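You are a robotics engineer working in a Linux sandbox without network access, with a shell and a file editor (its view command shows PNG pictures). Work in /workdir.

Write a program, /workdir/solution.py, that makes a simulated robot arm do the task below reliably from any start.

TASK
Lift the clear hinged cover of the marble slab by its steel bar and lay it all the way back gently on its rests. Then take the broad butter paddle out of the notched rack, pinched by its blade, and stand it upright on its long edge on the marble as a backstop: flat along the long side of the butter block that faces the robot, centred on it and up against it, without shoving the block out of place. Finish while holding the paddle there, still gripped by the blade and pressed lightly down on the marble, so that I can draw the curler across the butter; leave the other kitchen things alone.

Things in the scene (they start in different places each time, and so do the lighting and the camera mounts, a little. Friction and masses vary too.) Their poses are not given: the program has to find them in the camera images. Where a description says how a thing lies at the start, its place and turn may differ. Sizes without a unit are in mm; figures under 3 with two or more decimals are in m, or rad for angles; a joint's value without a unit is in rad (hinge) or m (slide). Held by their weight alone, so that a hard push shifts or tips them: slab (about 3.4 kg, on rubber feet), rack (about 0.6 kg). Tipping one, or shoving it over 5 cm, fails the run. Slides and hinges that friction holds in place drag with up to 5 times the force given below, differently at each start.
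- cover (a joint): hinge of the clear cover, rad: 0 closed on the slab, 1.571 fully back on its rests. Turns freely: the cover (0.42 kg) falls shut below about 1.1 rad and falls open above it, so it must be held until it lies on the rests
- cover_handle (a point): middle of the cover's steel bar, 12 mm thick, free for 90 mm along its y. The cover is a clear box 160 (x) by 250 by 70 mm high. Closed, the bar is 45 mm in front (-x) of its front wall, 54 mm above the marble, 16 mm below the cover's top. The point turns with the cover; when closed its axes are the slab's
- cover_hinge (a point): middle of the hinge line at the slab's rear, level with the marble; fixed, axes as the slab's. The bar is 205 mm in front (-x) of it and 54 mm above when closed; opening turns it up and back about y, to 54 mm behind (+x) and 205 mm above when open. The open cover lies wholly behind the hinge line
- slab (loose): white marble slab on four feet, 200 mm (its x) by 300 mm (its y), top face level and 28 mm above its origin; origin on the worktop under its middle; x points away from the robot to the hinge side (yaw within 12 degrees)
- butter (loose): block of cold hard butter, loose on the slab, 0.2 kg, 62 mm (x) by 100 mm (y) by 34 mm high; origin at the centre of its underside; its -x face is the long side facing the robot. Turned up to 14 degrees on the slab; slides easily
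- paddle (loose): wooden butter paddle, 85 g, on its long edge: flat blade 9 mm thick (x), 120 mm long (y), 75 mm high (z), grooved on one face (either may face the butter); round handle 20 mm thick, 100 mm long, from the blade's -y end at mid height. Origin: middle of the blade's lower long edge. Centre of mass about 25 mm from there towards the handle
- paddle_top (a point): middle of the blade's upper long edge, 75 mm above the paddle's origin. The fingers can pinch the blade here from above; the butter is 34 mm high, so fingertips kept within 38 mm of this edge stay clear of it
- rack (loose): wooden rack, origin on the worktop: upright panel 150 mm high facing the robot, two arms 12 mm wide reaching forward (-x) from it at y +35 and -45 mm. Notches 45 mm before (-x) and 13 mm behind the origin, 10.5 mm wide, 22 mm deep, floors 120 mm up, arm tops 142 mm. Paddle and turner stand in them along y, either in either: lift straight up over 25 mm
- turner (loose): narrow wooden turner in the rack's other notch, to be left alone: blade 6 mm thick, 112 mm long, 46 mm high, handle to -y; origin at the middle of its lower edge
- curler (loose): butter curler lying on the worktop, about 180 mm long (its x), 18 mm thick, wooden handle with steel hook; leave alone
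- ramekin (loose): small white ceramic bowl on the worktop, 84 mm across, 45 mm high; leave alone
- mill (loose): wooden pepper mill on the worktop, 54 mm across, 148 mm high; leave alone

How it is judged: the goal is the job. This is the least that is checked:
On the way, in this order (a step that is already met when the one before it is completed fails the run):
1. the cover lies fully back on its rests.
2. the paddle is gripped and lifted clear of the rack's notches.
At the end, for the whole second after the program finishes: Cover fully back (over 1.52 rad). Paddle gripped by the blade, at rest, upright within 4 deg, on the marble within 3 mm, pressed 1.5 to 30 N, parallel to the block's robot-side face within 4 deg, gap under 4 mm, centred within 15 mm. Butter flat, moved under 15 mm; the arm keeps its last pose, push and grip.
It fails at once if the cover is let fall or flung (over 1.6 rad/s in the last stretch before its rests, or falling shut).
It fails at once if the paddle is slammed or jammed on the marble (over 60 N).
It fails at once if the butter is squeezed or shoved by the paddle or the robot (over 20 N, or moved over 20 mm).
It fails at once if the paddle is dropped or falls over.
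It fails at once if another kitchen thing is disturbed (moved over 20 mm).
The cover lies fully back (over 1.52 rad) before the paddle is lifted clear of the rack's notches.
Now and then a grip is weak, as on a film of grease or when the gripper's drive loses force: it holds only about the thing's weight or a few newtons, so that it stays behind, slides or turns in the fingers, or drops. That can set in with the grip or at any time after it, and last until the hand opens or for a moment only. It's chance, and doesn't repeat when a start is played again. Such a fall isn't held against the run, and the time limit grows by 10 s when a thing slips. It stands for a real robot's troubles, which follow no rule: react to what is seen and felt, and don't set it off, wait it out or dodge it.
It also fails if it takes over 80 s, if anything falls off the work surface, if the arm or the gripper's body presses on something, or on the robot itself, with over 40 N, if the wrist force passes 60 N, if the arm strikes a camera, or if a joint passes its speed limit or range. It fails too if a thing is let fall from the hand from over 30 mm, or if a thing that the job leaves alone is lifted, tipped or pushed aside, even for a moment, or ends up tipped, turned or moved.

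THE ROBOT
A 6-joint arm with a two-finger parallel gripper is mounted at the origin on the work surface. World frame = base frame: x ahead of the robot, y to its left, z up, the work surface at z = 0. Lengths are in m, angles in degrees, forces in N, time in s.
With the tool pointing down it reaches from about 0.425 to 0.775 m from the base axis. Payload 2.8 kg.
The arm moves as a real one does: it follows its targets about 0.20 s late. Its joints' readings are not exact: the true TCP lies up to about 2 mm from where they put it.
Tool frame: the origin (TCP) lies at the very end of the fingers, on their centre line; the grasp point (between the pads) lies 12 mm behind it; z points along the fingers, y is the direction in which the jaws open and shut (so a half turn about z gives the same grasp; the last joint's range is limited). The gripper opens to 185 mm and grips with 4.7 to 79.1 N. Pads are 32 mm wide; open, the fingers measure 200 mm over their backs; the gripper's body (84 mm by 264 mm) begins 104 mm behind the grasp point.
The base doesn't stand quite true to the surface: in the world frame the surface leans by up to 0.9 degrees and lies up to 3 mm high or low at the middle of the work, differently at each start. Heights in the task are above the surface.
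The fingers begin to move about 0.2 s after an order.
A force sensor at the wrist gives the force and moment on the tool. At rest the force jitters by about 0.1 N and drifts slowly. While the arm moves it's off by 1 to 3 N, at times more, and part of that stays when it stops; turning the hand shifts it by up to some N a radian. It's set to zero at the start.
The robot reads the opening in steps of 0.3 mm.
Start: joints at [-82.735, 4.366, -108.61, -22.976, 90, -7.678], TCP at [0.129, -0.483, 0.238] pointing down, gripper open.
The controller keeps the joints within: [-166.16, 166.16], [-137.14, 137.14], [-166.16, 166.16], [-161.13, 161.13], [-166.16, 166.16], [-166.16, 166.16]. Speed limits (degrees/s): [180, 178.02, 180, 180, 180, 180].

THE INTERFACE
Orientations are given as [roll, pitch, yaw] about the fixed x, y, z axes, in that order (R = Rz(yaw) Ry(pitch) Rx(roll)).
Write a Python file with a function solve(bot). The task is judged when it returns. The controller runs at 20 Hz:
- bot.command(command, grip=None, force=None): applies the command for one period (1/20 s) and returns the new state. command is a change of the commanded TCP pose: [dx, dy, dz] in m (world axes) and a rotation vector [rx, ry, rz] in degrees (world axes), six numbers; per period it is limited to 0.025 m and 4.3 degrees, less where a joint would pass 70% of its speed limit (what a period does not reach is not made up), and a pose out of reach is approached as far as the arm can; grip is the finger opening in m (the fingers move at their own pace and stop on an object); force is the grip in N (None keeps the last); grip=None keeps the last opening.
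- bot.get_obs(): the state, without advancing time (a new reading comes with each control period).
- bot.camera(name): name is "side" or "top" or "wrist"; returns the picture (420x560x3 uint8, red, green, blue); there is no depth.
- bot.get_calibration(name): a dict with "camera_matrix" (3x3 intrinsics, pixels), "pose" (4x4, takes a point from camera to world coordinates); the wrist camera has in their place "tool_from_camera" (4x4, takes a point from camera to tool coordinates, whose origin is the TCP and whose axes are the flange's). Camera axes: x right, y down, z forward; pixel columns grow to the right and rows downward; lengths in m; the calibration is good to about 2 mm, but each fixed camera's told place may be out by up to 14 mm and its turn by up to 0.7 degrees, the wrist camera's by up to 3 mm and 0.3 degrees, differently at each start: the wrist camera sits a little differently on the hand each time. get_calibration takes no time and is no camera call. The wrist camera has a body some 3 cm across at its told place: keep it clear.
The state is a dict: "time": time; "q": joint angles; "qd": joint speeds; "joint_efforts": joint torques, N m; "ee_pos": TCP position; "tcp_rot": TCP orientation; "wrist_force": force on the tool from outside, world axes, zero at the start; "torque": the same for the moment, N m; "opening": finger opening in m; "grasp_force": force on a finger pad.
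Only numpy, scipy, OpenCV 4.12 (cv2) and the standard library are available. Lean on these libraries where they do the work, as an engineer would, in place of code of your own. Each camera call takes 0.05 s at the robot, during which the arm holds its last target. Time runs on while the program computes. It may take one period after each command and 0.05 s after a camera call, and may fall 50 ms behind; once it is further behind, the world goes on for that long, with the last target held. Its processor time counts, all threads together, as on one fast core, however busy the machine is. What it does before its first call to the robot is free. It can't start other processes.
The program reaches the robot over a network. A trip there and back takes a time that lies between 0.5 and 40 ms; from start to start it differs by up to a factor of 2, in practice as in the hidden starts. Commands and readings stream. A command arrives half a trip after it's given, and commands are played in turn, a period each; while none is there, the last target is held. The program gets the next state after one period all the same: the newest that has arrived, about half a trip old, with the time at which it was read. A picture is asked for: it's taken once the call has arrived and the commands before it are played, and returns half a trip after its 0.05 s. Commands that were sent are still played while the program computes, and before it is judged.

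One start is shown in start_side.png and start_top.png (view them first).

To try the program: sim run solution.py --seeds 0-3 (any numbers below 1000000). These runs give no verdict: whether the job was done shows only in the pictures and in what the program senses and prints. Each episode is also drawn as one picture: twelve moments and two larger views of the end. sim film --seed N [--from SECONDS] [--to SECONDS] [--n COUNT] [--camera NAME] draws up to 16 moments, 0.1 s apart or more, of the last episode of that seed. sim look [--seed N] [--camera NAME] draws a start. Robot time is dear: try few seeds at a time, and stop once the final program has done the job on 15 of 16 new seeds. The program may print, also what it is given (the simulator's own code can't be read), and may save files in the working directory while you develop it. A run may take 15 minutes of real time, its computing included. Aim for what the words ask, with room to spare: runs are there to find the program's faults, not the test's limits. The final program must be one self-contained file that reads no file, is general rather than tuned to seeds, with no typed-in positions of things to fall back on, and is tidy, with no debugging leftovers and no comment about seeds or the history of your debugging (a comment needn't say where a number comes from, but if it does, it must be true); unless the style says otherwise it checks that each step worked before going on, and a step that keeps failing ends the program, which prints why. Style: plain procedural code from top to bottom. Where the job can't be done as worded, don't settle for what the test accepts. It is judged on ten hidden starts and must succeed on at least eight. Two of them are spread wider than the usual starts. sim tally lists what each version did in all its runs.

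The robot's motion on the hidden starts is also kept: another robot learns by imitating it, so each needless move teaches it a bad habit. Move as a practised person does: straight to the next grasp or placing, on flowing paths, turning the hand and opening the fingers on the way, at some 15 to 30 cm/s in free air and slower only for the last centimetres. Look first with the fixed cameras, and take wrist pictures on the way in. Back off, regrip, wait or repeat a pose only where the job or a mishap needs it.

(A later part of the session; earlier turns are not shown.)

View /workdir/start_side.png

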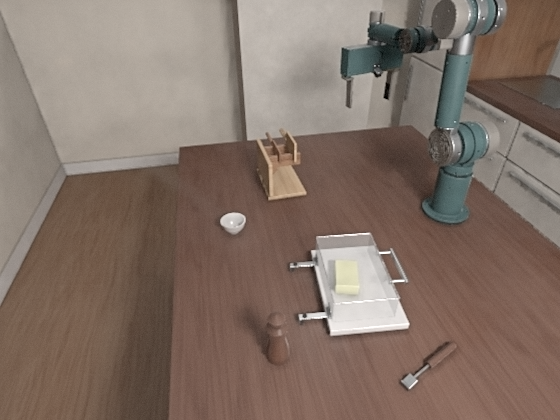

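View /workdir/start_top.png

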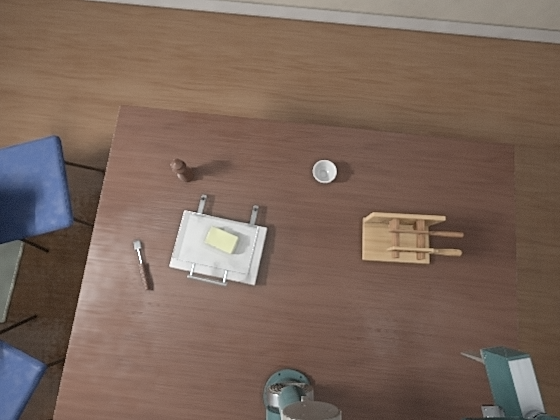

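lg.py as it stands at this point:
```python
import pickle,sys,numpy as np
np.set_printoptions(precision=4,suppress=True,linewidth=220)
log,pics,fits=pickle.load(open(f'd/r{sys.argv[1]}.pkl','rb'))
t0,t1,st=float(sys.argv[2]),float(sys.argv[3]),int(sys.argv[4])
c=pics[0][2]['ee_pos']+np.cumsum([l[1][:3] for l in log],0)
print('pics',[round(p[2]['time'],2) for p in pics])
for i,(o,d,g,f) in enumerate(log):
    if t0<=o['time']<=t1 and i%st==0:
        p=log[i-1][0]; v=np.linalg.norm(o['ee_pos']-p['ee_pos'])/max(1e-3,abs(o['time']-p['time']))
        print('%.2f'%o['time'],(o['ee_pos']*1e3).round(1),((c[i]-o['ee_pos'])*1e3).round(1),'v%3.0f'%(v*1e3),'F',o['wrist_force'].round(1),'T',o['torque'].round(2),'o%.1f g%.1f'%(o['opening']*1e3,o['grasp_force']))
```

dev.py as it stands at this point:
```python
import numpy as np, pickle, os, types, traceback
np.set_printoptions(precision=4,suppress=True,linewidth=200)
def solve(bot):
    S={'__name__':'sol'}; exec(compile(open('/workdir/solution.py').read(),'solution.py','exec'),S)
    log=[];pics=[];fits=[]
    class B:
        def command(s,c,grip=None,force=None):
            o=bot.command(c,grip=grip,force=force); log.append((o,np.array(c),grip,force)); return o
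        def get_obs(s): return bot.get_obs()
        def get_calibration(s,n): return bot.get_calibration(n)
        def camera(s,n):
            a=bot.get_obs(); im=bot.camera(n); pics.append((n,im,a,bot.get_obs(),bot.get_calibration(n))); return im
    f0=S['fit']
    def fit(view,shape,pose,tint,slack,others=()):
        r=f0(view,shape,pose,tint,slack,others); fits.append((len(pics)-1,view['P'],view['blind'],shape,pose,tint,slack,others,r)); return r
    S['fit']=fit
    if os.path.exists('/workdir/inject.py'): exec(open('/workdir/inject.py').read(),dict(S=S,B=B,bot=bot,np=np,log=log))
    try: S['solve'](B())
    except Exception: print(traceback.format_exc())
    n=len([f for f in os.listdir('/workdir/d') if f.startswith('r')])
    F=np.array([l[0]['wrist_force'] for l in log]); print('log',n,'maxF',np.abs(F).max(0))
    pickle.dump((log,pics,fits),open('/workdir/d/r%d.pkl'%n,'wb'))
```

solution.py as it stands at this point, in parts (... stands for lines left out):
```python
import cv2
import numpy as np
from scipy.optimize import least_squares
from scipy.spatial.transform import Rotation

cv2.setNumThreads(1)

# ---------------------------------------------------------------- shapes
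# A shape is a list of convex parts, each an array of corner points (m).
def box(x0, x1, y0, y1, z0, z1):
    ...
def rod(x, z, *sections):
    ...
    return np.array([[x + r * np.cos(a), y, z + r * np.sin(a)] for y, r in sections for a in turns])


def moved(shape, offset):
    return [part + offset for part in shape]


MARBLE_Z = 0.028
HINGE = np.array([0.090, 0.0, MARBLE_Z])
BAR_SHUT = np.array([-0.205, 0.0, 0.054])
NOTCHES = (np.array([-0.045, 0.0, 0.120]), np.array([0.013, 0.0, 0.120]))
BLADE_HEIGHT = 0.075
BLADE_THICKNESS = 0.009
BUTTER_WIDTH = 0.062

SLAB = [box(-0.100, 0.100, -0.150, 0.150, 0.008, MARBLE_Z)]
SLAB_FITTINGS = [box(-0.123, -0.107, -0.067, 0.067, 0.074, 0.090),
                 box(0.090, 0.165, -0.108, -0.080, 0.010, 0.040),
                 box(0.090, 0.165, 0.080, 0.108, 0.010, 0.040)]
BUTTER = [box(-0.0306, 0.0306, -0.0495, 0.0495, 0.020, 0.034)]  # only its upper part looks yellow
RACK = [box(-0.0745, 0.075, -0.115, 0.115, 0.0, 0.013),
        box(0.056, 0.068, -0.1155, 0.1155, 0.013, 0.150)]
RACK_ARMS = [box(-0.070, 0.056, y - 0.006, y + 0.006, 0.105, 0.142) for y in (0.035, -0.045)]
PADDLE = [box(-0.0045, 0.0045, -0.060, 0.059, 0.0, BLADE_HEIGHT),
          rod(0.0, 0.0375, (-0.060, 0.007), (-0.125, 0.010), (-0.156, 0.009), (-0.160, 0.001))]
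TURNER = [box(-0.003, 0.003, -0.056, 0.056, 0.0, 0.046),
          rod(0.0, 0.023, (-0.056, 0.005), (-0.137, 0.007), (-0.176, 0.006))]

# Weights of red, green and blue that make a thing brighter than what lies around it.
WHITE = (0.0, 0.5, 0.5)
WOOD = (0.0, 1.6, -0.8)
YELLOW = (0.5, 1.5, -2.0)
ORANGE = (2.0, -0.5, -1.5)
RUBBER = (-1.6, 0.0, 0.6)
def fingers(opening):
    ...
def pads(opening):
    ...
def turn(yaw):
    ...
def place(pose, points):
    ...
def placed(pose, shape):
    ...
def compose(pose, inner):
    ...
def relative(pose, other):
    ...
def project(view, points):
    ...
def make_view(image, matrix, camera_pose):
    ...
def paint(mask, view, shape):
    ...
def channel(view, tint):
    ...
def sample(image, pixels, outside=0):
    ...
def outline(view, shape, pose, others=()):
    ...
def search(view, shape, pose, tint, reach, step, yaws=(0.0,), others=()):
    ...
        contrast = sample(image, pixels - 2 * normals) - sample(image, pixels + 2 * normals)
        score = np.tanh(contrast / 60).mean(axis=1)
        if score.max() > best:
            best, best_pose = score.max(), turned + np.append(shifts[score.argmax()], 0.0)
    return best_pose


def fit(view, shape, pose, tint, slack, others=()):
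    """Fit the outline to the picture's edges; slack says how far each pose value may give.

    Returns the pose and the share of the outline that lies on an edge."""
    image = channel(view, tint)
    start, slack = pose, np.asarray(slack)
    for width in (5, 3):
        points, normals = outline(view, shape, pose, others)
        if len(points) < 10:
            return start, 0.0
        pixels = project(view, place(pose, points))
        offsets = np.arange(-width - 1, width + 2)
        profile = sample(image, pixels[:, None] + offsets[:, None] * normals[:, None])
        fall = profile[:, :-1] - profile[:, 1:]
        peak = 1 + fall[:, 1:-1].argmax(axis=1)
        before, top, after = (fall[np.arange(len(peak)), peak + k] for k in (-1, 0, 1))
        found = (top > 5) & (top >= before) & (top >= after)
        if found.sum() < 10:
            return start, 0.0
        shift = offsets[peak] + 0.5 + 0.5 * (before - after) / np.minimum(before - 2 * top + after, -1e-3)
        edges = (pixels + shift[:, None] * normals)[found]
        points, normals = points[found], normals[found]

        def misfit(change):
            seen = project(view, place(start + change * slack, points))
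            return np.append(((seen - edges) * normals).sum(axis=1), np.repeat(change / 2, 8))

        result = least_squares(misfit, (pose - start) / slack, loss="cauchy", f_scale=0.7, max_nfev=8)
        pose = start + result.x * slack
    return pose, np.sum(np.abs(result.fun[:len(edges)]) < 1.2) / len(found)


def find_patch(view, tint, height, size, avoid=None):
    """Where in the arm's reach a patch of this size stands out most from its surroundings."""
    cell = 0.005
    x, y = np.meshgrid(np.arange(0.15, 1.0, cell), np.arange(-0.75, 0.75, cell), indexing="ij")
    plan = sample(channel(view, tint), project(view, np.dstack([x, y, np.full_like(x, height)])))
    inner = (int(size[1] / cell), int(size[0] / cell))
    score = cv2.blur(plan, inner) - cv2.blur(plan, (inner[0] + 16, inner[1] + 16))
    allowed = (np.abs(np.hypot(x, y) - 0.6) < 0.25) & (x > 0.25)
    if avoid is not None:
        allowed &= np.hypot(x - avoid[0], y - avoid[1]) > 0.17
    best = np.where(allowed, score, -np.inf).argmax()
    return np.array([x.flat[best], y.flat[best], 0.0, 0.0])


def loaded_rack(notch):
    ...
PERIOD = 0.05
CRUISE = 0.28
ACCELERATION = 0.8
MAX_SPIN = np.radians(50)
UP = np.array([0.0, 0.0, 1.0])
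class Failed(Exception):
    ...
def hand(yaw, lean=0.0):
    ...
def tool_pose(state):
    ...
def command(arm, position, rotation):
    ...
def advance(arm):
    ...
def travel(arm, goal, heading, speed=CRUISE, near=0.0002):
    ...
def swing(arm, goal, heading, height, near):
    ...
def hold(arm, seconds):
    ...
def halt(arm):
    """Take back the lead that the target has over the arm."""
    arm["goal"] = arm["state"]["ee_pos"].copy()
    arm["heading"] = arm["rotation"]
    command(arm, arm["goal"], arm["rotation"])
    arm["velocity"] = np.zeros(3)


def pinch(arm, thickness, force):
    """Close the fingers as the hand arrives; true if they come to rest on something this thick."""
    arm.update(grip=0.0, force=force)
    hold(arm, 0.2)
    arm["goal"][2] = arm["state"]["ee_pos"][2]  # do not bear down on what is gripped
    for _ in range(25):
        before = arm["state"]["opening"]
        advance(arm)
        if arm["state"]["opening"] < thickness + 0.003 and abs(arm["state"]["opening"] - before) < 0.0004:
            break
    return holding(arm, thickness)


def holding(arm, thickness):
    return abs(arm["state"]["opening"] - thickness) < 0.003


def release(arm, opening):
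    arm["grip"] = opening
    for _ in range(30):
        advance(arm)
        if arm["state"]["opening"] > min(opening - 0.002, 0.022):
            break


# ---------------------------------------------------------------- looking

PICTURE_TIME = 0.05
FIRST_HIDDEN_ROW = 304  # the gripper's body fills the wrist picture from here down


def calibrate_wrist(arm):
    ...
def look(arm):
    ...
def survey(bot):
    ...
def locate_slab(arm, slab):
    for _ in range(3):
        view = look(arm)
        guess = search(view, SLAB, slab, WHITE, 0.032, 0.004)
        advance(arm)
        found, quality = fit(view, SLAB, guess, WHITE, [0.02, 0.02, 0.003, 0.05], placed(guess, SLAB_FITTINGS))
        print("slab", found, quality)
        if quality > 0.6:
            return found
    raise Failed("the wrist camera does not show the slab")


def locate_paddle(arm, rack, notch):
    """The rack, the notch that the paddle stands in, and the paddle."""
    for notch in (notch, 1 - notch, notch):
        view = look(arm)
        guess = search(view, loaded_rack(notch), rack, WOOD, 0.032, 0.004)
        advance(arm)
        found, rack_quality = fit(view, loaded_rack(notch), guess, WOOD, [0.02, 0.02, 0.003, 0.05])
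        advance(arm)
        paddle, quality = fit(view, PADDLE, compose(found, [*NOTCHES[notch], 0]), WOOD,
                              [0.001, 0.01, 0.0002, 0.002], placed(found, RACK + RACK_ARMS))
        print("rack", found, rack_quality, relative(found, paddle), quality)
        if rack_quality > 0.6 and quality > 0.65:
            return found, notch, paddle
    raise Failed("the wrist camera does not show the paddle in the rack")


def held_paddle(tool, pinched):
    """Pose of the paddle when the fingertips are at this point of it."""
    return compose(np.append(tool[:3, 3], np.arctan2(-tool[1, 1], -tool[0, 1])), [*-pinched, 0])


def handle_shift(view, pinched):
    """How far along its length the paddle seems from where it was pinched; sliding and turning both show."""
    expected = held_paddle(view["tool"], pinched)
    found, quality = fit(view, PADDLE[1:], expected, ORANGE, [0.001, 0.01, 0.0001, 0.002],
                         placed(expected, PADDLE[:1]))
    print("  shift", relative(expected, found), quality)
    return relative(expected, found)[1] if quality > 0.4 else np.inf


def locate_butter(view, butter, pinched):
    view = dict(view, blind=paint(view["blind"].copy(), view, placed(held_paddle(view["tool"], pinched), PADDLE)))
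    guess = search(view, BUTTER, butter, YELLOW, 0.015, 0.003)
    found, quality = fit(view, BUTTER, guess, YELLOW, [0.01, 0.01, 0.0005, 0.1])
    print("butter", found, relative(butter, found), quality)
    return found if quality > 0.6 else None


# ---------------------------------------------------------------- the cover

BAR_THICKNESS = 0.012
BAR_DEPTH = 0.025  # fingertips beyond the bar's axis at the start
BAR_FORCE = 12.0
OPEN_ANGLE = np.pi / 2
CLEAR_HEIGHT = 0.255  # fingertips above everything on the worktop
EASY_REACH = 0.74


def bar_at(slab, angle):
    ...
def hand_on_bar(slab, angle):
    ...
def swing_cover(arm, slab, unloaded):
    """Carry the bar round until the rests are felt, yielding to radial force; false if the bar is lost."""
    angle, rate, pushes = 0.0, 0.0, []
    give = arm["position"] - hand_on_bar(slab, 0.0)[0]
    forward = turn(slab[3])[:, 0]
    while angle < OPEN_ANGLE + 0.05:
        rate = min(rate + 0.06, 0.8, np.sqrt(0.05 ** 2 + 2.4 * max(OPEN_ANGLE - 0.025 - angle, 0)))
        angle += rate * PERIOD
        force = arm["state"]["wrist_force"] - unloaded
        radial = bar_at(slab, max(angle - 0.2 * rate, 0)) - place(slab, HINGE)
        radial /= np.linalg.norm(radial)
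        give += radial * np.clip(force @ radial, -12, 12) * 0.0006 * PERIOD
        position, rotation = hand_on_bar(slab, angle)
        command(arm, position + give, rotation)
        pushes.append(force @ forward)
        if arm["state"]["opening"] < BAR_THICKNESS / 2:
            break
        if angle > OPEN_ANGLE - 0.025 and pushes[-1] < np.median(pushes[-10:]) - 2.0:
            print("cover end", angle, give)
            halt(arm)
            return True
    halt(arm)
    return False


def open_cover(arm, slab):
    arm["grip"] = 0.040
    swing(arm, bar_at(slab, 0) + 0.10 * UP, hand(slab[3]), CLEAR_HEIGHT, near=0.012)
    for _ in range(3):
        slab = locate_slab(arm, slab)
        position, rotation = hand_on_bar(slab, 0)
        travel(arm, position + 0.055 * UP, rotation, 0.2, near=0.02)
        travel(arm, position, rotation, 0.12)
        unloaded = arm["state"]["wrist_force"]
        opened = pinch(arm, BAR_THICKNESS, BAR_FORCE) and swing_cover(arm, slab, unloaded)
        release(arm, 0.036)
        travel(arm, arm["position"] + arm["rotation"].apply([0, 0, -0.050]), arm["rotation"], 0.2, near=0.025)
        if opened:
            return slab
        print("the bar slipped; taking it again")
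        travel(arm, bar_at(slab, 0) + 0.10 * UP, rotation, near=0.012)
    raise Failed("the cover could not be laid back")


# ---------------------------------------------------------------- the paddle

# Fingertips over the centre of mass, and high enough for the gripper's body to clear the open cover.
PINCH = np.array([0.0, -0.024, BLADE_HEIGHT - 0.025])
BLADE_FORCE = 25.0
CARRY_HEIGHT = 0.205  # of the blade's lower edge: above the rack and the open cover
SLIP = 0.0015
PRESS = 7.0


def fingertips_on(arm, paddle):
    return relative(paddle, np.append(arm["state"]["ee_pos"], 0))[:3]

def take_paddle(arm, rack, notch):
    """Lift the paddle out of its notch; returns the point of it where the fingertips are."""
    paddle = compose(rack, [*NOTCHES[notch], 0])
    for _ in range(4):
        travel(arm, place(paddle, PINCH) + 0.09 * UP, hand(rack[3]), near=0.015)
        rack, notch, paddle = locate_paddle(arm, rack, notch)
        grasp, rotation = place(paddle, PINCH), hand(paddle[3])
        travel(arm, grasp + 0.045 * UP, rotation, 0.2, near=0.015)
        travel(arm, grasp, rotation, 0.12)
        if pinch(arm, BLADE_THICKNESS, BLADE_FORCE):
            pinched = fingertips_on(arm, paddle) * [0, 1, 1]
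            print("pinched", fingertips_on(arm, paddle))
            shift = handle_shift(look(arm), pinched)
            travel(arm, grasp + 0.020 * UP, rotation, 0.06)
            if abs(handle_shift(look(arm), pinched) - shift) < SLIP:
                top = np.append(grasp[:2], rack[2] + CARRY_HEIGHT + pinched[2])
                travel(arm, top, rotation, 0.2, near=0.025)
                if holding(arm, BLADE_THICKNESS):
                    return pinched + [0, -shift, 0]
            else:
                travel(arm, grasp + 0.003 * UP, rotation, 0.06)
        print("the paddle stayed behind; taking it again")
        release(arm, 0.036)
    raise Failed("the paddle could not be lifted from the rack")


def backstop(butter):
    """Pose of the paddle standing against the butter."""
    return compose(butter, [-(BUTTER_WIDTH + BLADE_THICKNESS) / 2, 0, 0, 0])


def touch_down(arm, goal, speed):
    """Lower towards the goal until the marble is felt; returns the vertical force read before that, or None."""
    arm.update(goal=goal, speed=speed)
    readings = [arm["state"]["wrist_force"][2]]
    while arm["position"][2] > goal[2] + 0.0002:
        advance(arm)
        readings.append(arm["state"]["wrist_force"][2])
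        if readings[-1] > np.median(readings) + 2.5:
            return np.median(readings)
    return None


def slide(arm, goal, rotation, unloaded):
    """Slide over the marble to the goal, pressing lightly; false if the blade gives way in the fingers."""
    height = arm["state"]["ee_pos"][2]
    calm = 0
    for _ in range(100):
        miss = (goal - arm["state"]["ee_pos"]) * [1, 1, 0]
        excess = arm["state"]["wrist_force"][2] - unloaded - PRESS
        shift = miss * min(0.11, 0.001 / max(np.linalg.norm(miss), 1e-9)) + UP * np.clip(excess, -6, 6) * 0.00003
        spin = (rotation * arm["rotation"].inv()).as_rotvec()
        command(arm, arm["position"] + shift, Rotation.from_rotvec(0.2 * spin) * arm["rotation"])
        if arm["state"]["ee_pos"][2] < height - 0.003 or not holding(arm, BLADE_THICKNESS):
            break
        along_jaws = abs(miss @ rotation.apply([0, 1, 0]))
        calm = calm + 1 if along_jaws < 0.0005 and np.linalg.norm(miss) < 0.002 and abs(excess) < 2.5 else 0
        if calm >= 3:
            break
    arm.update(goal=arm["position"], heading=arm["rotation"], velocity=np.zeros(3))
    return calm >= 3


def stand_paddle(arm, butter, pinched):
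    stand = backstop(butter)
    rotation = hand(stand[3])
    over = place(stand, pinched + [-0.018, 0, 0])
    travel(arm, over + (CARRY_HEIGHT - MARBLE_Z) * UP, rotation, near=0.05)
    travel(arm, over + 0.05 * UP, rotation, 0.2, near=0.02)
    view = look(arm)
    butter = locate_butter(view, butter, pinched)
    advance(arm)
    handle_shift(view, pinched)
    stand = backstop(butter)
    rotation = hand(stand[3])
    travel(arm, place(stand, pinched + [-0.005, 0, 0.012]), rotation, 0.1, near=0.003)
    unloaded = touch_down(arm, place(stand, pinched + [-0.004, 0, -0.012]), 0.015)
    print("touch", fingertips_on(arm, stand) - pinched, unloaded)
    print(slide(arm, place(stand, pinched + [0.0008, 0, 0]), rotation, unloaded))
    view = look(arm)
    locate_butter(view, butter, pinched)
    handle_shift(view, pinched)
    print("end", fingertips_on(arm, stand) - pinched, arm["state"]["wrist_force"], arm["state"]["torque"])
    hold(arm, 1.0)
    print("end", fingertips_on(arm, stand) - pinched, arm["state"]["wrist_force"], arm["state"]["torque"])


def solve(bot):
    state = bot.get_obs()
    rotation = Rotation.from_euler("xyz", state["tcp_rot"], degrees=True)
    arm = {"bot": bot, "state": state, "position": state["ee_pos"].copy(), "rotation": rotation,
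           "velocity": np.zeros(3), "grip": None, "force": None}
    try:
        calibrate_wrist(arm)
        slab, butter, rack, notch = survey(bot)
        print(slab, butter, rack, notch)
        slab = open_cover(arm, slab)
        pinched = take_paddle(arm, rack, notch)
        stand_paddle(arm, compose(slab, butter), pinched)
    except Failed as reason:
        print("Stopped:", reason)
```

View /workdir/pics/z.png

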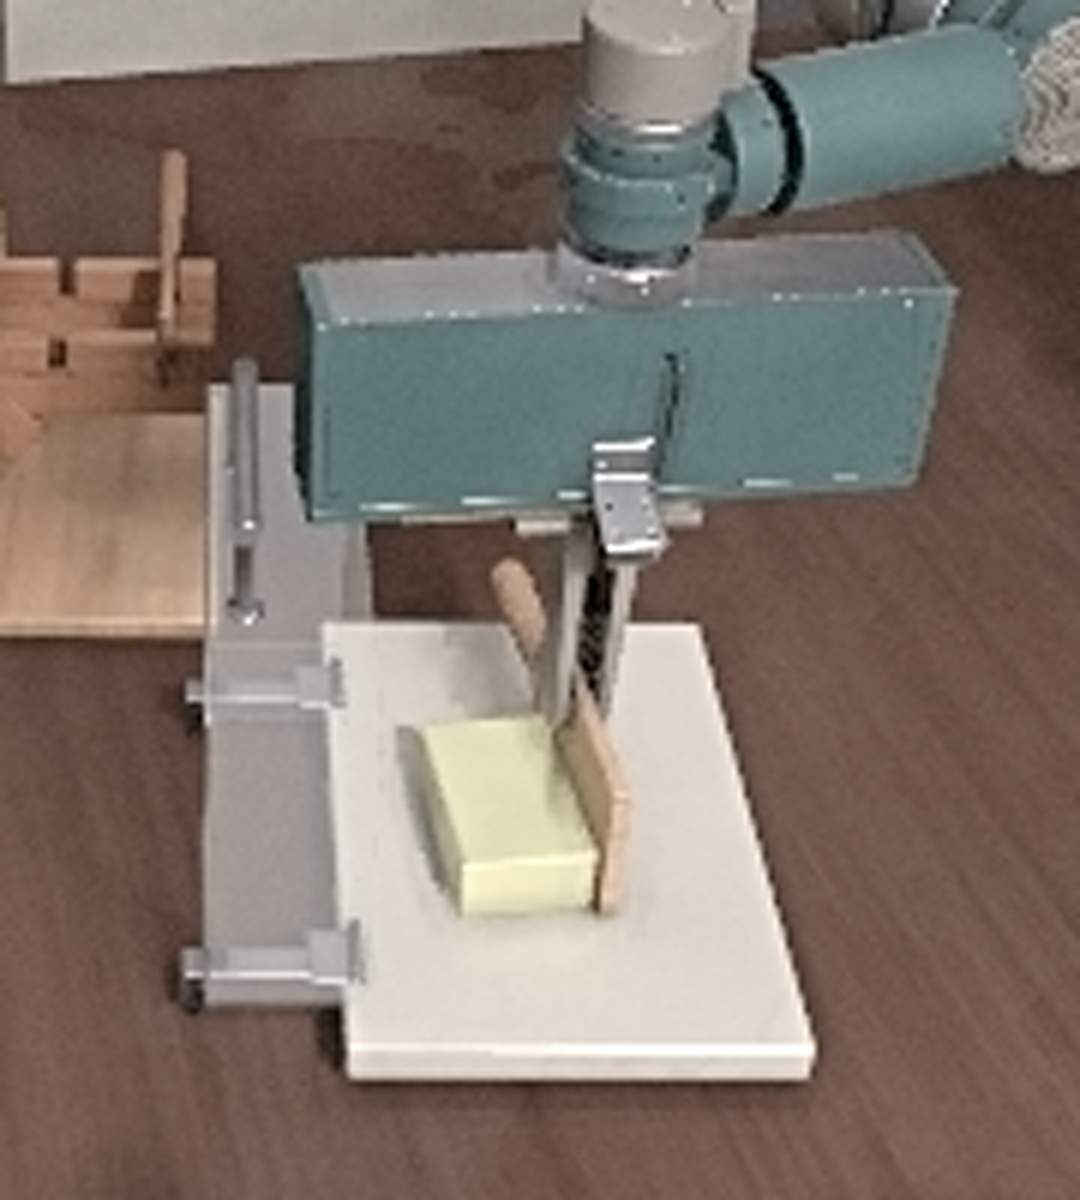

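```bash
cd /workdir; python3 -c "
import cv2,pickle,numpy as np
o=[]
for r,ids in ((0,(4,5,6,9)),(1,(4,5,6,7))):
    log,pics,f=pickle.load(open(f'd/r{r}.pkl','rb'))
    for i in ids: o.append(cv2.resize(pics[i][1][35:320,275:315,::-1],None,fx=5,fy=5,interpolation=cv2.INTER_CUBIC))
cv2.imwrite('pics/z.png',np.hstack(o))"
```

View /workdir/pics/z.png

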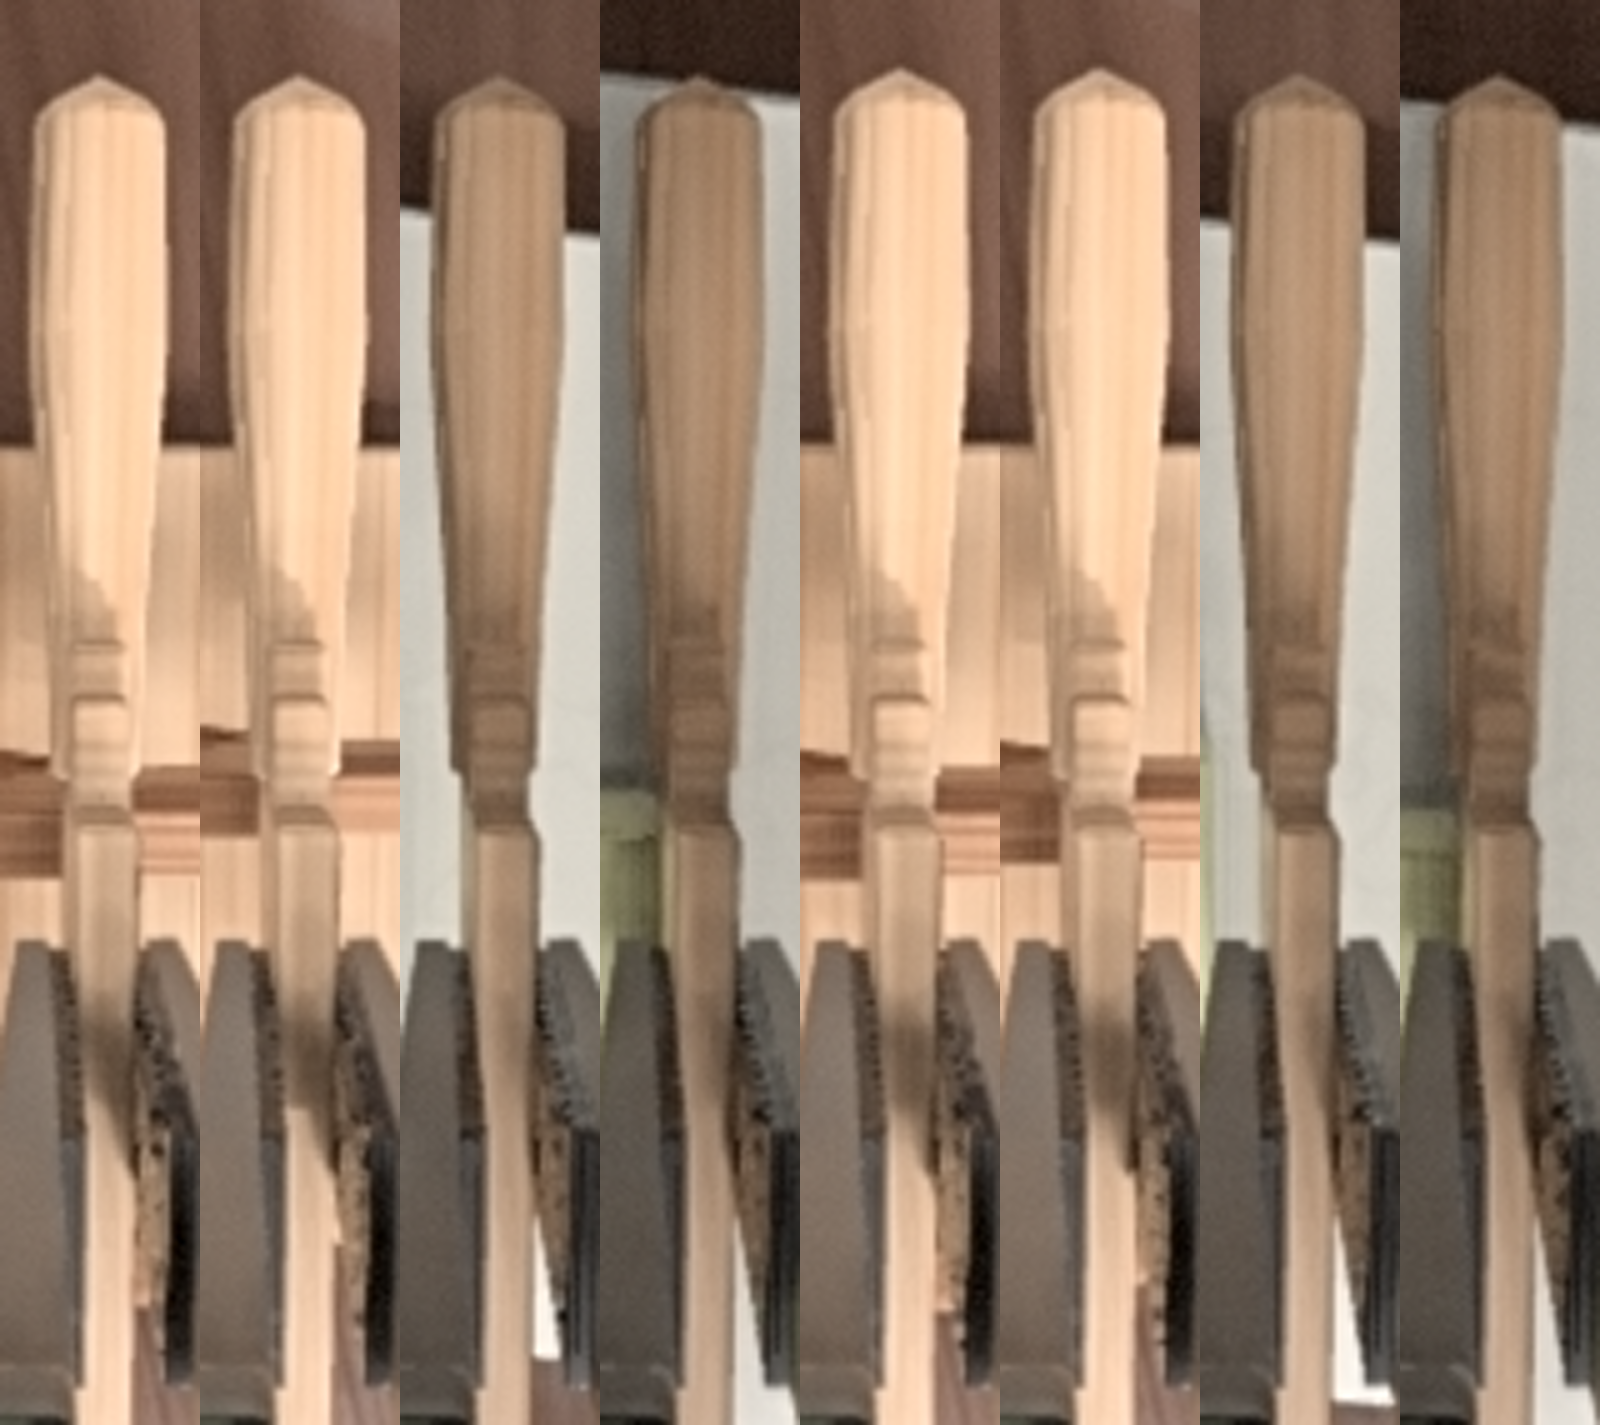

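```bash
cd /workdir; python3 lg.py 1 12.9 15.1 1 | cut -c1-6,48-
```

```text
pics [97, 18.37]
12.92 167 F [ 2.7 -1.4 -0.8] T [-0.04 -0.13 -0.01] o9.0 g24.9
12.97 155 F [ 3.2 -1.4  0.4] T [-0.06 -0.13  0.  ] o9.0 g24.9
13.02 ] v142 F [ 3.1 -2.8 -0.6] T [-0.14 -0.11  0.01] o9.0 g24.9
13.07 ] v138 F [ 2.1 -1.6 -1.9] T [-0.12  0.   -0.01] o9.0 g24.9
13.12 ] v164 F [ 2.4 -1.7  0.3] T [-0.15 -0.14  0.  ] o9.0 g24.9
13.17 ] v177 F [ 2.7 -2.   1. ] T [-0.11 -0.14  0.  ] o9.0 g24.9
13.22 ] v196 F [ 3.  -2.1  1.4] T [-0.12 -0.19 -0.  ] o9.0 g24.9
13.27 ] v232 F [ 1.7 -0.7 -0.9] T [-0.09 -0.08  0.  ] o9.0 g24.9
13.32 ] v245 F [ 2.7 -1.8 -0.8] T [-0.06 -0.08  0.  ] o9.0 g24.9
13.37 ] v257 F [ 2.6 -0.8 -1.3] T [-0.05 -0.09 -0.01] o9.0 g24.9
13.42 ] v267 F [ 2.8 -0.5 -0.5] T [-0.04 -0.08  0.  ] o9.0 g24.9
13.47 273 F [ 1.5 -0.6 -0.1] T [-0.03 -0.07  0.  ] o9.0 g24.9
13.52 276 F [ 1.5  0.2 -0.8] T [-0.03 -0.07  0.  ] o9.0 g24.9
13.57 278 F [ 1.7 -0.3 -1.1] T [-0.04 -0.06 -0.  ] o9.0 g24.9
13.62 279 F [ 1.5 -0.3 -1.8] T [-0.02 -0.06  0.  ] o9.0 g24.9
13.67 280 F [ 2.2 -0.8 -0.8] T [-0.   -0.07  0.  ] o9.0 g24.9
13.72 280 F [ 1.4 -0.1 -1.1] T [-0.02 -0.07  0.01] o9.0 g24.9
13.77 281 F [ 1.5 -0.9  0.4] T [-0.01 -0.07  0.01] o9.0 g24.9
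13.82 280 F [ 1.3 -1.5 -1.1] T [-0.01 -0.05  0.  ] o9.0 g24.9
13.87 280 F [ 1.2 -0.8 -0.7] T [-0.02 -0.05  0.01] o9.0 g24.9
13.92 280 F [ 1.2 -1.5 -1.1] T [-0.01 -0.06  0.  ] o9.0 g24.9
13.97 281 F [ 1.  -0.7  0.3] T [-0.01 -0.06 -0.  ] o9.0 g24.9
14.02 280 F [ 1.1 -0.7 -0.3] T [-0.01 -0.05  0.01] o9.0 g24.9
14.07 280 F [ 2.1  0.2 -0. ] T [-0.01 -0.06 -0.  ] o9.0 g24.9
14.12 280 F [ 2.  -0.7 -0.4] T [-0.01 -0.06  0.01] o9.0 g24.9
14.17 281 F [ 1.7  0.  -0.1] T [-0.01 -0.06 -0.  ] o9.0 g24.9
14.22 279 F [ 2.2 -0.7 -1. ] T [-0.   -0.06 -0.  ] o9.0 g24.9
14.27 274 F [ 1.5 -1.3 -1.1] T [ 0.01 -0.04 -0.  ] o9.0 g24.9
14.32 263 F [ 1.1 -0.1 -0.3] T [ 0.02 -0.03 -0.01] o9.0 g24.9
14.37 245 F [ 1.1 -0.1 -0.4] T [ 0.04 -0.02 -0.  ] o9.0 g24.9
14.42 225 F [ 1.6  0.  -0.3] T [0.05 0.   0.01] o9.0 g18.8
14.47 205 F [1.6 0.2 0.7] T [ 0.06 -0.01  0.  ] o9.0 g6.7
14.52 187 F [1.4 0.7 0.4] T [0.06 0.   0.  ] o9.0 g25.0
14.57 174 F [ 1.6 -0.2 -0.8] T [ 0.07  0.01 -0.  ] o9.0 g25.0
14.62 153 F [ 0.9 -0.1  0. ] T [ 0.07  0.02 -0.  ] o9.0 g25.0
14.67 151 F [1.  0.  0.6] T [0.07 0.   0.01] o9.0 g25.0
14.72 168 F [ 1.3 -0.6  0.1] T [ 0.05 -0.01 -0.  ] o9.0 g25.0
14.77 185 F [1.5 0.2 0.6] T [ 0.03 -0.03  0.  ] o9.0 g25.0
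14.82 194 F [ 1.1  0.  -0.1] T [ 0.   -0.02  0.01] o9.0 g25.0
14.87 199 F [ 1.2 -0.8 -1.6] T [-0.02 -0.03 -0.01] o9.0 g25.0
14.92 200 F [ 1.5 -1.1 -1.3] T [ 0.   -0.04 -0.  ] o9.0 g25.0
14.97 198 F [ 1.3 -0.5 -0.5] T [-0.01 -0.04  0.01] o9.0 g25.0
15.07 183 F [ 1.5 -0.1 -1.5] T [ 0.   -0.04  0.01] o9.0 g25.0
```

```bash
cd /workdir; python3 - <<'E'
s=open('solution.py').read()
def rep(a,b,c=1):
    global s
    assert s.count(a)>=1,a
    s=s.replace(a,b)
def cut(a,b,new):
    global s
    i=s.index(a); j=s.index(b,i); s=s[:i]+new+s[j:]
cut("def fit(view","def find_patch",'''def fit(view, shape, pose, tint, slack, others=(), pivot=0.0):
    """Fit the outline to the picture's edges; slack says how far each pose value may give.

    The worktop's slight lean is fitted too, and the pose is the one that holds at the pivot's height.
    Returns the pose and the share of the outline that lies on an edge."""
    image = channel(view, tint)
    start, slack, change = pose, np.append(slack, [LEAN, LEAN]), np.zeros(6)

    def seen(points, change):
        step = change * slack
        return project(view, place(start + step[:4], points + (points[:, 2:] - pivot) * [*step[4:], 0]))

    for width in (5, 3):
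        points, normals = outline(view, shape, pose, others)
        if len(points) < 10:
            return start, 0.0
        pixels = seen(points, change)
        offsets = np.arange(-width - 1, width + 2)
        profile = sample(image, pixels[:, None] + offsets[:, None] * normals[:, None])
        fall = profile[:, :-1] - profile[:, 1:]
        peak = 1 + fall[:, 1:-1].argmax(axis=1)
        before, top, after = (fall[np.arange(len(peak)), peak + k] for k in (-1, 0, 1))
        found = (top > 4) & (top >= before) & (top >= after)
        if found.sum() < 10:
            return start, 0.0
        shift = offsets[peak] + 0.5 + 0.5 * (before - after) / np.minimum(before - 2 * top + after, -1e-3)
        edges = (pixels + shift[:, None] * normals)[found]
        points, normals = points[found], normals[found]

        def misfit(change):
            return np.append(((seen(points, change) - edges) * normals).sum(axis=1), np.repeat(change / 2, 8))

        result = least_squares(misfit, change, loss="cauchy", f_scale=0.7, max_nfev=8)
        change = result.x
        pose = start + (change * slack)[:4]
    return pose, np.sum(np.abs(result.fun[:len(edges)]) < 1.2) / len(found)


''')
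rep("MARBLE_Z = 0.028\n","LEAN = 0.008  # how far the worktop typically leans, rad\nMARBLE_Z = 0.028\n")
rep("HINGE = np.array([0.090,","HINGE = np.array([0.089,")
rep("[0.02, 0.02, 0.003, 0.05], placed(guess, SLAB_FITTINGS))","[0.02, 0.02, 0.003, 0.05],\n                             placed(guess, SLAB_FITTINGS), MARBLE_Z)")
rep("guess, WOOD, [0.02, 0.02, 0.003, 0.05])","guess, WOOD, [0.02, 0.02, 0.003, 0.05], pivot=0.15)")
rep("placed(found, RACK + RACK_ARMS))","placed(found, RACK + RACK_ARMS), 0.03)")
rep("[0.01, 0.01, 0.0005, 0.1])","[0.01, 0.01, 0.0005, 0.1], pivot=0.03)")
cut("def pinch(arm","def holding",'''def pinch(arm, thickness, force):
    """Close the fingers softly as the hand arrives; true if they grip something this thick."""
    arm["force"] = force
    for count, spare in enumerate(np.arange(0.008, -0.003, -0.002)):
        arm["grip"] = thickness + spare
        advance(arm)
        if count == 3:
            arm["goal"][2] = arm["state"]["ee_pos"][2]  # do not bear down on what is gripped
    arm["grip"] = 0.0
    for _ in range(16):
        advance(arm)
        if firm(arm, thickness):
            return True
    return False


def firm(arm, thickness):
    return holding(arm, thickness) and arm["state"]["grasp_force"] > 0.7 * arm["force"]


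''')
cut("def release(","# ------",'''def release(arm, opening):
    arm["grip"] = opening
    for _ in range(20):
        advance(arm)
        if arm["state"]["opening"] > min(opening - 0.001, 0.020):
            break


''')
cut("def handle_shift(","def locate_butter",'''def handle_shift(view, pinched):
    """How far along its length the handle's tip seems from where it should be; sliding and turning both show."""
    step = 0.0004
    shifts = np.arange(0.06, -0.025, -step)
    line = np.array([[[x, HANDLE_TIP + y, BLADE_HEIGHT / 2] for x in (-0.002, 0.0, 0.002)] for y in shifts])
    pixels = project(view, place(held_paddle(view["tool"], pinched), line))
    colours = gaussian_filter1d(sample(view["image"], pixels).mean(axis=1), 1.2, axis=0)
    orange = gaussian_filter1d(colours @ ORANGE, 4)
    rough = np.gradient(orange).argmin()
    if orange[max(rough - 12, 0)] - orange[min(rough + 12, len(shifts) - 1)] < 15:
        return np.inf
    edge = np.linalg.norm(np.gradient(colours, axis=0), axis=1) * (np.abs(np.arange(len(shifts)) - rough) < 8)
    return np.average(shifts, weights=np.maximum(edge - 0.7 * edge.max(), 0))


''')
rep("from scipy.optimize","from scipy.ndimage import gaussian_filter1d\nfrom scipy.optimize")
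rep("BUTTER_WIDTH = 0.062\n","HANDLE_TIP = -0.160\nBUTTER_WIDTH = 0.062\n")
rep("(-0.160, 0.001)","(HANDLE_TIP, 0.001)")
rep("BAR_FORCE = 12.0","BAR_FORCE = 9.0")
rep("rate = min(rate + 0.06, 0.8,","rate = min(rate + 0.05, 0.7,")
rep("""        travel(arm, position, rotation, 0.12)
""","""        arm["grip"] = 0.026
        travel(arm, position, rotation, 0.12)
""")
rep("""        travel(arm, grasp, rotation, 0.12)
""","""        arm["grip"] = 0.026
        travel(arm, grasp, rotation, 0.12)
""")
rep("""            if abs(handle_shift(look(arm), pinched) - shift) < SLIP:""","""            s2 = handle_shift(look(arm), pinched)
            print("shift", shift, s2)
            if abs(s2 - shift) < SLIP:""")
rep("SLIP = 0.0015","SLIP = 0.0012")
cut("def touch_down","def solve",'''def touch_down(arm, goal, speed):
    """Lower towards the goal until the marble is felt; returns the vertical force read before that, or None."""
    arm.update(goal=goal, speed=speed)
    readings = [arm["state"]["wrist_force"][2]]
    while arm["position"][2] > goal[2] + 0.0002:
        advance(arm)
        readings.append(arm["state"]["wrist_force"][2])
        if readings[-1] > np.median(readings) + 2.5:
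            arm["goal"] = np.append(arm["position"][:2], arm["state"]["ee_pos"][2] - 0.002)
            command(arm, arm["goal"], arm["rotation"])
            return np.median(readings)
    return None


def slide(arm, goal, rotation, unloaded):
    """Slide over the marble to the goal, pressing lightly; false if the blade gives way in the fingers."""
    height = arm["state"]["ee_pos"][2]
    calm = 0
    for _ in range(120):
        miss = (goal - arm["state"]["ee_pos"]) * [1, 1, 0]
        excess = arm["state"]["wrist_force"][2] - unloaded - PRESS
        arrived = abs(miss @ rotation.apply([0, 1, 0])) < 0.0008 and np.linalg.norm(miss) < 0.003
        shift = miss * min(0.14, 0.001 / max(np.linalg.norm(miss), 1e-9)) * (not arrived)
        shift[2] = np.clip(excess, -4, 6) * 0.00003 * (abs(excess) > 1.5)
        spin = (rotation * arm["rotation"].inv()).as_rotvec()
        command(arm, arm["position"] + shift, Rotation.from_rotvec(0.2 * spin) * arm["rotation"])
        calm = calm + 1 if arrived and abs(excess) < 3.5 else 0
        if calm >= 4 or arm["state"]["ee_pos"][2] < height - 0.003 or not holding(arm, BLADE_THICKNESS):
            break
    arm.update(goal=arm["position"], heading=arm["rotation"], velocity=np.zeros(3))
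    return calm >= 4


def reseat(arm, height):
    """Let a slipped paddle settle on its edge between the fingers and pinch it afresh at this hand height."""
    arm["force"] = 5.0
    goal = np.append(arm["position"][:2], height)
    arm.update(goal=goal, speed=0.025)
    while arm["position"][2] > height + 0.0002 and arm["state"]["wrist_force"][2] < 15:
        advance(arm)
    halt(arm)
    release(arm, 0.018)
    unloaded = arm["state"]["wrist_force"][2]
    travel(arm, goal, arm["rotation"], 0.05)
    if not pinch(arm, BLADE_THICKNESS, BLADE_FORCE) and not holding(arm, BLADE_THICKNESS):
        raise Failed("the paddle was lost on the marble")
    shift = handle_shift(look(arm), PINCH)
    if not np.isfinite(shift):
        raise Failed("the paddle's handle is not to be seen")
    return PINCH - [0, shift, 0], unloaded


def stand_paddle(arm, butter, pinched):
    stand = backstop(butter)
    rotation = hand(stand[3])
    over = place(stand, pinched + [-0.018, 0, 0])
    travel(arm, over + (CARRY_HEIGHT - MARBLE_Z) * UP, rotation, near=0.05)
    travel(arm, over + 0.06 * UP, rotation, 0.2, near=0.02)
    view = look(arm)
    if not holding(arm, BLADE_THICKNESS):
        raise Failed("the paddle fell")
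    butter = locate_butter(view, butter, pinched)
    stand = backstop(butter)
    rotation = hand(stand[3])
    print("shift", handle_shift(view, pinched))
    unloaded = None
    if abs(handle_shift(view, pinched)) < SLIP:
        travel(arm, place(stand, pinched + [-0.005, 0, 0.011]), rotation, 0.1, near=0.002)
        unloaded = touch_down(arm, place(stand, pinched + [-0.004, 0, -0.010]), 0.010)
        print("touch", fingertips_on(arm, stand) - pinched, unloaded)
    else:
        travel(arm, place(stand, pinched + [-0.012, 0, 0.045]), rotation, 0.1, near=0.002)
    for _ in range(4):
        if unloaded is not None and slide(arm, place(stand, pinched + [0.001, 0, 0]), rotation, unloaded):
            view = look(arm)
            locate_butter(view, butter, pinched)
            print("shift", handle_shift(view, pinched))
            if firm(arm, BLADE_THICKNESS):
                print("end", fingertips_on(arm, stand) - pinched, arm["state"]["wrist_force"], arm["state"]["torque"])
                return
        print("the paddle slipped; pinching it again")
        pinched, unloaded = reseat(arm, stand[2] + PINCH[2] + 0.003)
    raise Failed("the paddle keeps slipping")


''')
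open('solution.py','w').write(s)
s=open('dev.py').read()
s=s.replace("slack,others=()):","slack,others=(),pivot=0.0):").replace("slack,others); fits","slack,others,pivot); fits")
s=s.replace("    n=len(","""    for _ in range(10): e=bot.command(np.zeros(6))
    print('after',e['wrist_force'],e['ee_pos']-log[-1][0]['ee_pos'],e['grasp_force'])
    T=np.array([l[0]['time'] for l in log]); G=np.array([l[0]['grasp_force'] for l in log]); W=np.array([l[3] or 0 for l in log]); C=np.array([l[2]==0 for l in log])
    C=np.convolve(C,np.ones(7))[:len(C)]>6.5
    print('lowgrip',[(round(t,2),round(g,1)) for t,g in zip(T[C&(G<.7*W)].tolist(),G[C&(G<.7*W)].tolist())][:12])
    n=len(""")
s=s.replace("'maxF',np.abs(F).max(0))","'maxF',[(round(float(T[m][np.linalg.norm(F[m],axis=1).argmax()]),1),round(float(np.linalg.norm(F[m],axis=1).max()))) for m in [(T>a)&(T<=a+2) for a in range(0,int(T[-1]),2)] if np.linalg.norm(F[m],axis=1).max()>7])")
open('dev.py','w').write(s)
E
cat > t5.py <<'E'
from solution import *
import pickle
np.set_printoptions(precision=4,suppress=True,linewidth=200)
for r,ids in ((0,(4,5,6,7,8,9)),(1,(4,5,6,7)),(2,(4,5,7,8,10,11))):
    log,pics,fits=pickle.load(open(f'd/r{r}.pkl','rb')); M=pics[0][4]['tool_from_camera'].copy(); M[:3,3]-=fits[0][-1][0][:3]; o=[]
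    for i in ids:
        T=tool_pose(pics[i][2]); v=make_view(pics[i][1],pics[0][4]['camera_matrix'],T@M); v['tool']=T; o.append(handle_shift(v,PINCH)*1e3)
    print(np.array(o))
    for k,P,bl,shape,pose,tint,slack,others,res in fits:
        if k>2 and len(shape)>5: print(res,fit({'P':P,'blind':bl,'image':pics[k][1].astype(np.float32)},shape,pose,tint,slack,pivot=.15))
E
python3 t5.py; sim run dev.py --seeds 1-4
```

```text
[1.804  1.8559 3.2738 1.7678 1.7138 1.7633]
(array([ 0.6536, -0.1408,  0.0021, -0.1991]), np.float64(0.8571428571428571)) (array([ 0.6534, -0.1412,  0.0019, -0.1985]), np.float64(0.9184397163120568))
[0.9085 0.8466 3.5323 1.7269]
(array([ 0.6536, -0.1406,  0.0017, -0.1999]), np.float64(0.9137254901960784)) (array([ 0.6536, -0.1409,  0.0014, -0.1997]), np.float64(0.9254901960784314))
[3.1832 3.2004 2.4652 3.92   7.1502 7.2357]
(array([ 0.5676, -0.3102,  0.0025, -0.0309]), np.float64(0.7675276752767528)) (array([ 0.5681, -0.3088,  0.0012, -0.0343]), np.float64(0.8540145985401459))
(array([ 0.5691, -0.3096,  0.0026, -0.0268]), np.float64(0.6944444444444444)) (array([ 0.5697, -0.3085,  0.0014, -0.0298]), np.float64(0.8385826771653543))
(array([ 0.5693, -0.3094,  0.0011, -0.0229]), np.float64(0.66)) (array([ 0.5702, -0.3083, -0.0006, -0.0273]), np.float64(0.852589641434263))
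(array([ 0.5717, -0.3096,  0.0013, -0.0263]), np.float64(0.6639676113360324)) (array([ 0.5725, -0.3087, -0.0002, -0.0295]), np.float64(0.8571428571428571))
seed 1: ran (21.13 s, 0.06 s of it while the program computed)
  peaks (forces smoothed over 0.04 s; joint_speed as a share of its limit): {'wrist_N': 17.32, 'joint_speed': 0.23}
  printed:
    [0.477  0.293  0.     0.1795] [ 0.0073 -0.0049  0.028  -0.0304] [ 0.5566 -0.2863 -0.     -0.0303] 0
    slab [ 0.4882  0.2744 -0.0028  0.1835] 0.9712230215827338
    cover end 1.5729154645220562 [ 0.0023  0.0004 -0.0041]
    rack [ 0.5681 -0.3087  0.0011 -0.0345] 0.8498168498168498 [-0.0451  0.0012  0.12   -0.0006] 0.9824561403508771
    pinched [ 0.0004 -0.0247  0.0523]
    shift 0.001454837778640732 0.001562513336239378
    butter [0.4943 0.2714 0.0252 0.1438] [-0.0019  0.0007 -0.0001 -0.0092] 1.0
    shift 0.00025996387848220716
    touch [-0.0034 -0.0003  0.0108] -0.81895668090944
    butter [0.496  0.2742 0.0252 0.1454] [ 0.0021  0.0025 -0.      0.0015] 1.0
    shift 0.0012244910035766044
    end [0.0012 0.0007 0.0101] [-1.6757 -1.2807  6.2416] [0.2685 0.5062 0.0866]
    after [-1.6291 -1.1558  5.9231] [0.0001 0.     0.    ] 25.007545351982117
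    lowgrip [(17.53, 10.5), (17.58, 4.9)]
    log 4 maxF [(5.6, 15), (6.8, 18), (8.7, 17)]
seed 2: ran (23.24 s, 0.07 s of it while the program computed)
  peaks (forces smoothed over 0.04 s; joint_speed as a share of its limit): {'wrist_N': 17.77, 'joint_speed': 0.23}
  printed:
    [ 0.5469  0.2027  0.0001 -0.1731] [ 0.0132  0.0114  0.028  -0.2001] [ 0.575  -0.1713  0.     -0.1623] 1
    slab [ 0.5323  0.1997 -0.0029 -0.1663] 0.9624060150375939
    cover end 1.5754154645220562 [ 0.0004 -0.0001 -0.0044]
    rack [ 0.5626 -0.1754 -0.0022 -0.1602] 0.8765432098765432 [0.0129 0.0008 0.12   0.0006] 0.9423076923076923
    pinched [ 0.0001 -0.0245  0.052 ]
    shift 0.0007576959193716124 0.0037034303118391055
    the paddle stayed behind; taking it again
    rack [ 0.5627 -0.1745 -0.0022 -0.1624] 0.8558951965065502 [0.0129 0.0007 0.12   0.0001] 0.875
    pinched [-0.0001 -0.0253  0.0527]
    shift 0.00026427291250713086 0.0003125992557032801
    butter [ 0.5465  0.2075  0.0251 -0.3708] [-0.0002 -0.0015 -0.     -0.0044] 1.0
    shift 0.0002082321519163648
    touch [-0.0038 -0.0001  0.0051] -1.0853321905559747
    butter [ 0.5466  0.2037  0.0251 -0.3712] [ 0.0014 -0.0035 -0.     -0.0004] 0.9310344827586207
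    shift -0.001199999999999632
    end [ 0.0011 -0.0004  0.0051] [-2.2548 -0.2618  6.5813] [0.0977 0.4927 0.0245]
    after [-2.4334 -0.2763  6.8793] [0. 0. 0.] 24.999969005584717
    lowgrip [(12.53, 5.9), (12.57, 2.6), (12.62, 2.4), (12.68, 2.4), (12.72, 2.4), (12.78, 2.4), (12.82, 2.4), (12.93, 2.4), (12.98, 2.4), (13.03, 2.4), (13.08, 2.4), (13.13, 2.4)]
    log 6 maxF [(5.4, 15), (6.7, 19), (8.6, 17), (15.7, 8), (20.7, 18)]
seed 3: ran (20.3 s, 0.07 s of it while the program computed)
  peaks (forces smoothed over 0.04 s; joint_speed as a share of its limit): {'wrist_N': 21.07, 'joint_speed': 0.21}
  printed:
    [0.6048 0.1779 0.     0.0352] [ 0.0013 -0.003   0.028  -0.1628] [ 0.6318 -0.2502  0.     -0.0484] 0
    slab [ 0.6047  0.1878 -0.0026  0.0325] 0.9844961240310077
    cover end 1.5729154645220562 [-0.0004 -0.      0.0028]
    rack [ 0.6283 -0.2413 -0.003  -0.0461] 0.8816326530612245 [-0.0453  0.0001  0.12    0.0001] 0.8979591836734694
    pinched [ 0.0001 -0.0249  0.0524]
    shift 0.0016105688147737439 0.0016493292928699596
    butter [ 0.6054  0.1848  0.0253 -0.1301] [-0.0007 -0.0001 -0.0001  0.0002] 0.984375
    shift 0.0005745607861844249
    touch [-0.0038 -0.0002  0.0016] -0.9200724407618385
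    butter [ 0.6057  0.1808  0.0253 -0.128 ] [ 0.0008 -0.0039 -0.      0.0021] 0.9322033898305084
    shift 0.00020502657074291856
    end [ 0.0009 -0.0001  0.0016] [-1.4219  0.0513  6.5878] [0.3636 0.463  0.0399]
    after [-1.2023 -0.012   6.5245] [ 0.  0. -0.] 25.00038117170334
    lowgrip []
    log 3 maxF [(5.1, 22), (6.2, 21), (8.3, 20), (17.8, 19)]
seed 4: ran (23.19 s, 0.06 s of it while the program computed)
  peaks (forces smoothed over 0.04 s; joint_speed as a share of its limit): {'wrist_N': 16.0, 'joint_speed': 0.26}
  printed:
    [ 0.5217  0.0892 -0.     -0.1789] [ 0.0139 -0.0062  0.028  -0.1594] [ 0.5633 -0.331  -0.     -0.0643] 0
    slab [ 0.5316  0.0874  0.0001 -0.1635] 0.9666666666666667
    cover end 1.577915464522056 [ 0.0009 -0.0002 -0.005 ]
    rack [ 0.5771 -0.3352  0.0037 -0.0529] 0.9448529411764706 [-0.045   0.001   0.12   -0.0001] 0.9811320754716981
    pinched [ 0.0003 -0.0249  0.0521]
    shift 0.0012414594876297084 0.0014639630135167923
    butter [ 0.5439  0.0784  0.0282 -0.3142] [-0.0002 -0.0008  0.0001  0.0087] 1.0
    shift 0.003613812959484944
    the paddle slipped; pinching it again
    butter [ 0.547   0.0799  0.0282 -0.3056] [0.0025 0.0023 0.     0.0086] 0.7090909090909091
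    shift -0.00016496848827940853
    end [ 0.001  -0.0006  0.0052] [0.1888 1.8737 5.8556] [ 0.1422 -0.226   0.021 ]
    after [0.3294 1.8693 5.517 ] [-0.  0. -0.] 25.000351667404175
    lowgrip []
    log 5 maxF [(5.8, 17), (6.2, 18), (8.1, 15), (12.4, 7), (20.0, 9), (20.6, 9)]
seed 1 drawn, picture: /workdir/pics/film_21_1.png
seed 2 drawn, picture: /workdir/pics/film_21_2.png
seed 3 drawn, picture: /workdir/pics/film_21_3.png
seed 4 drawn, picture: /workdir/pics/film_21_4.png
4 run
```

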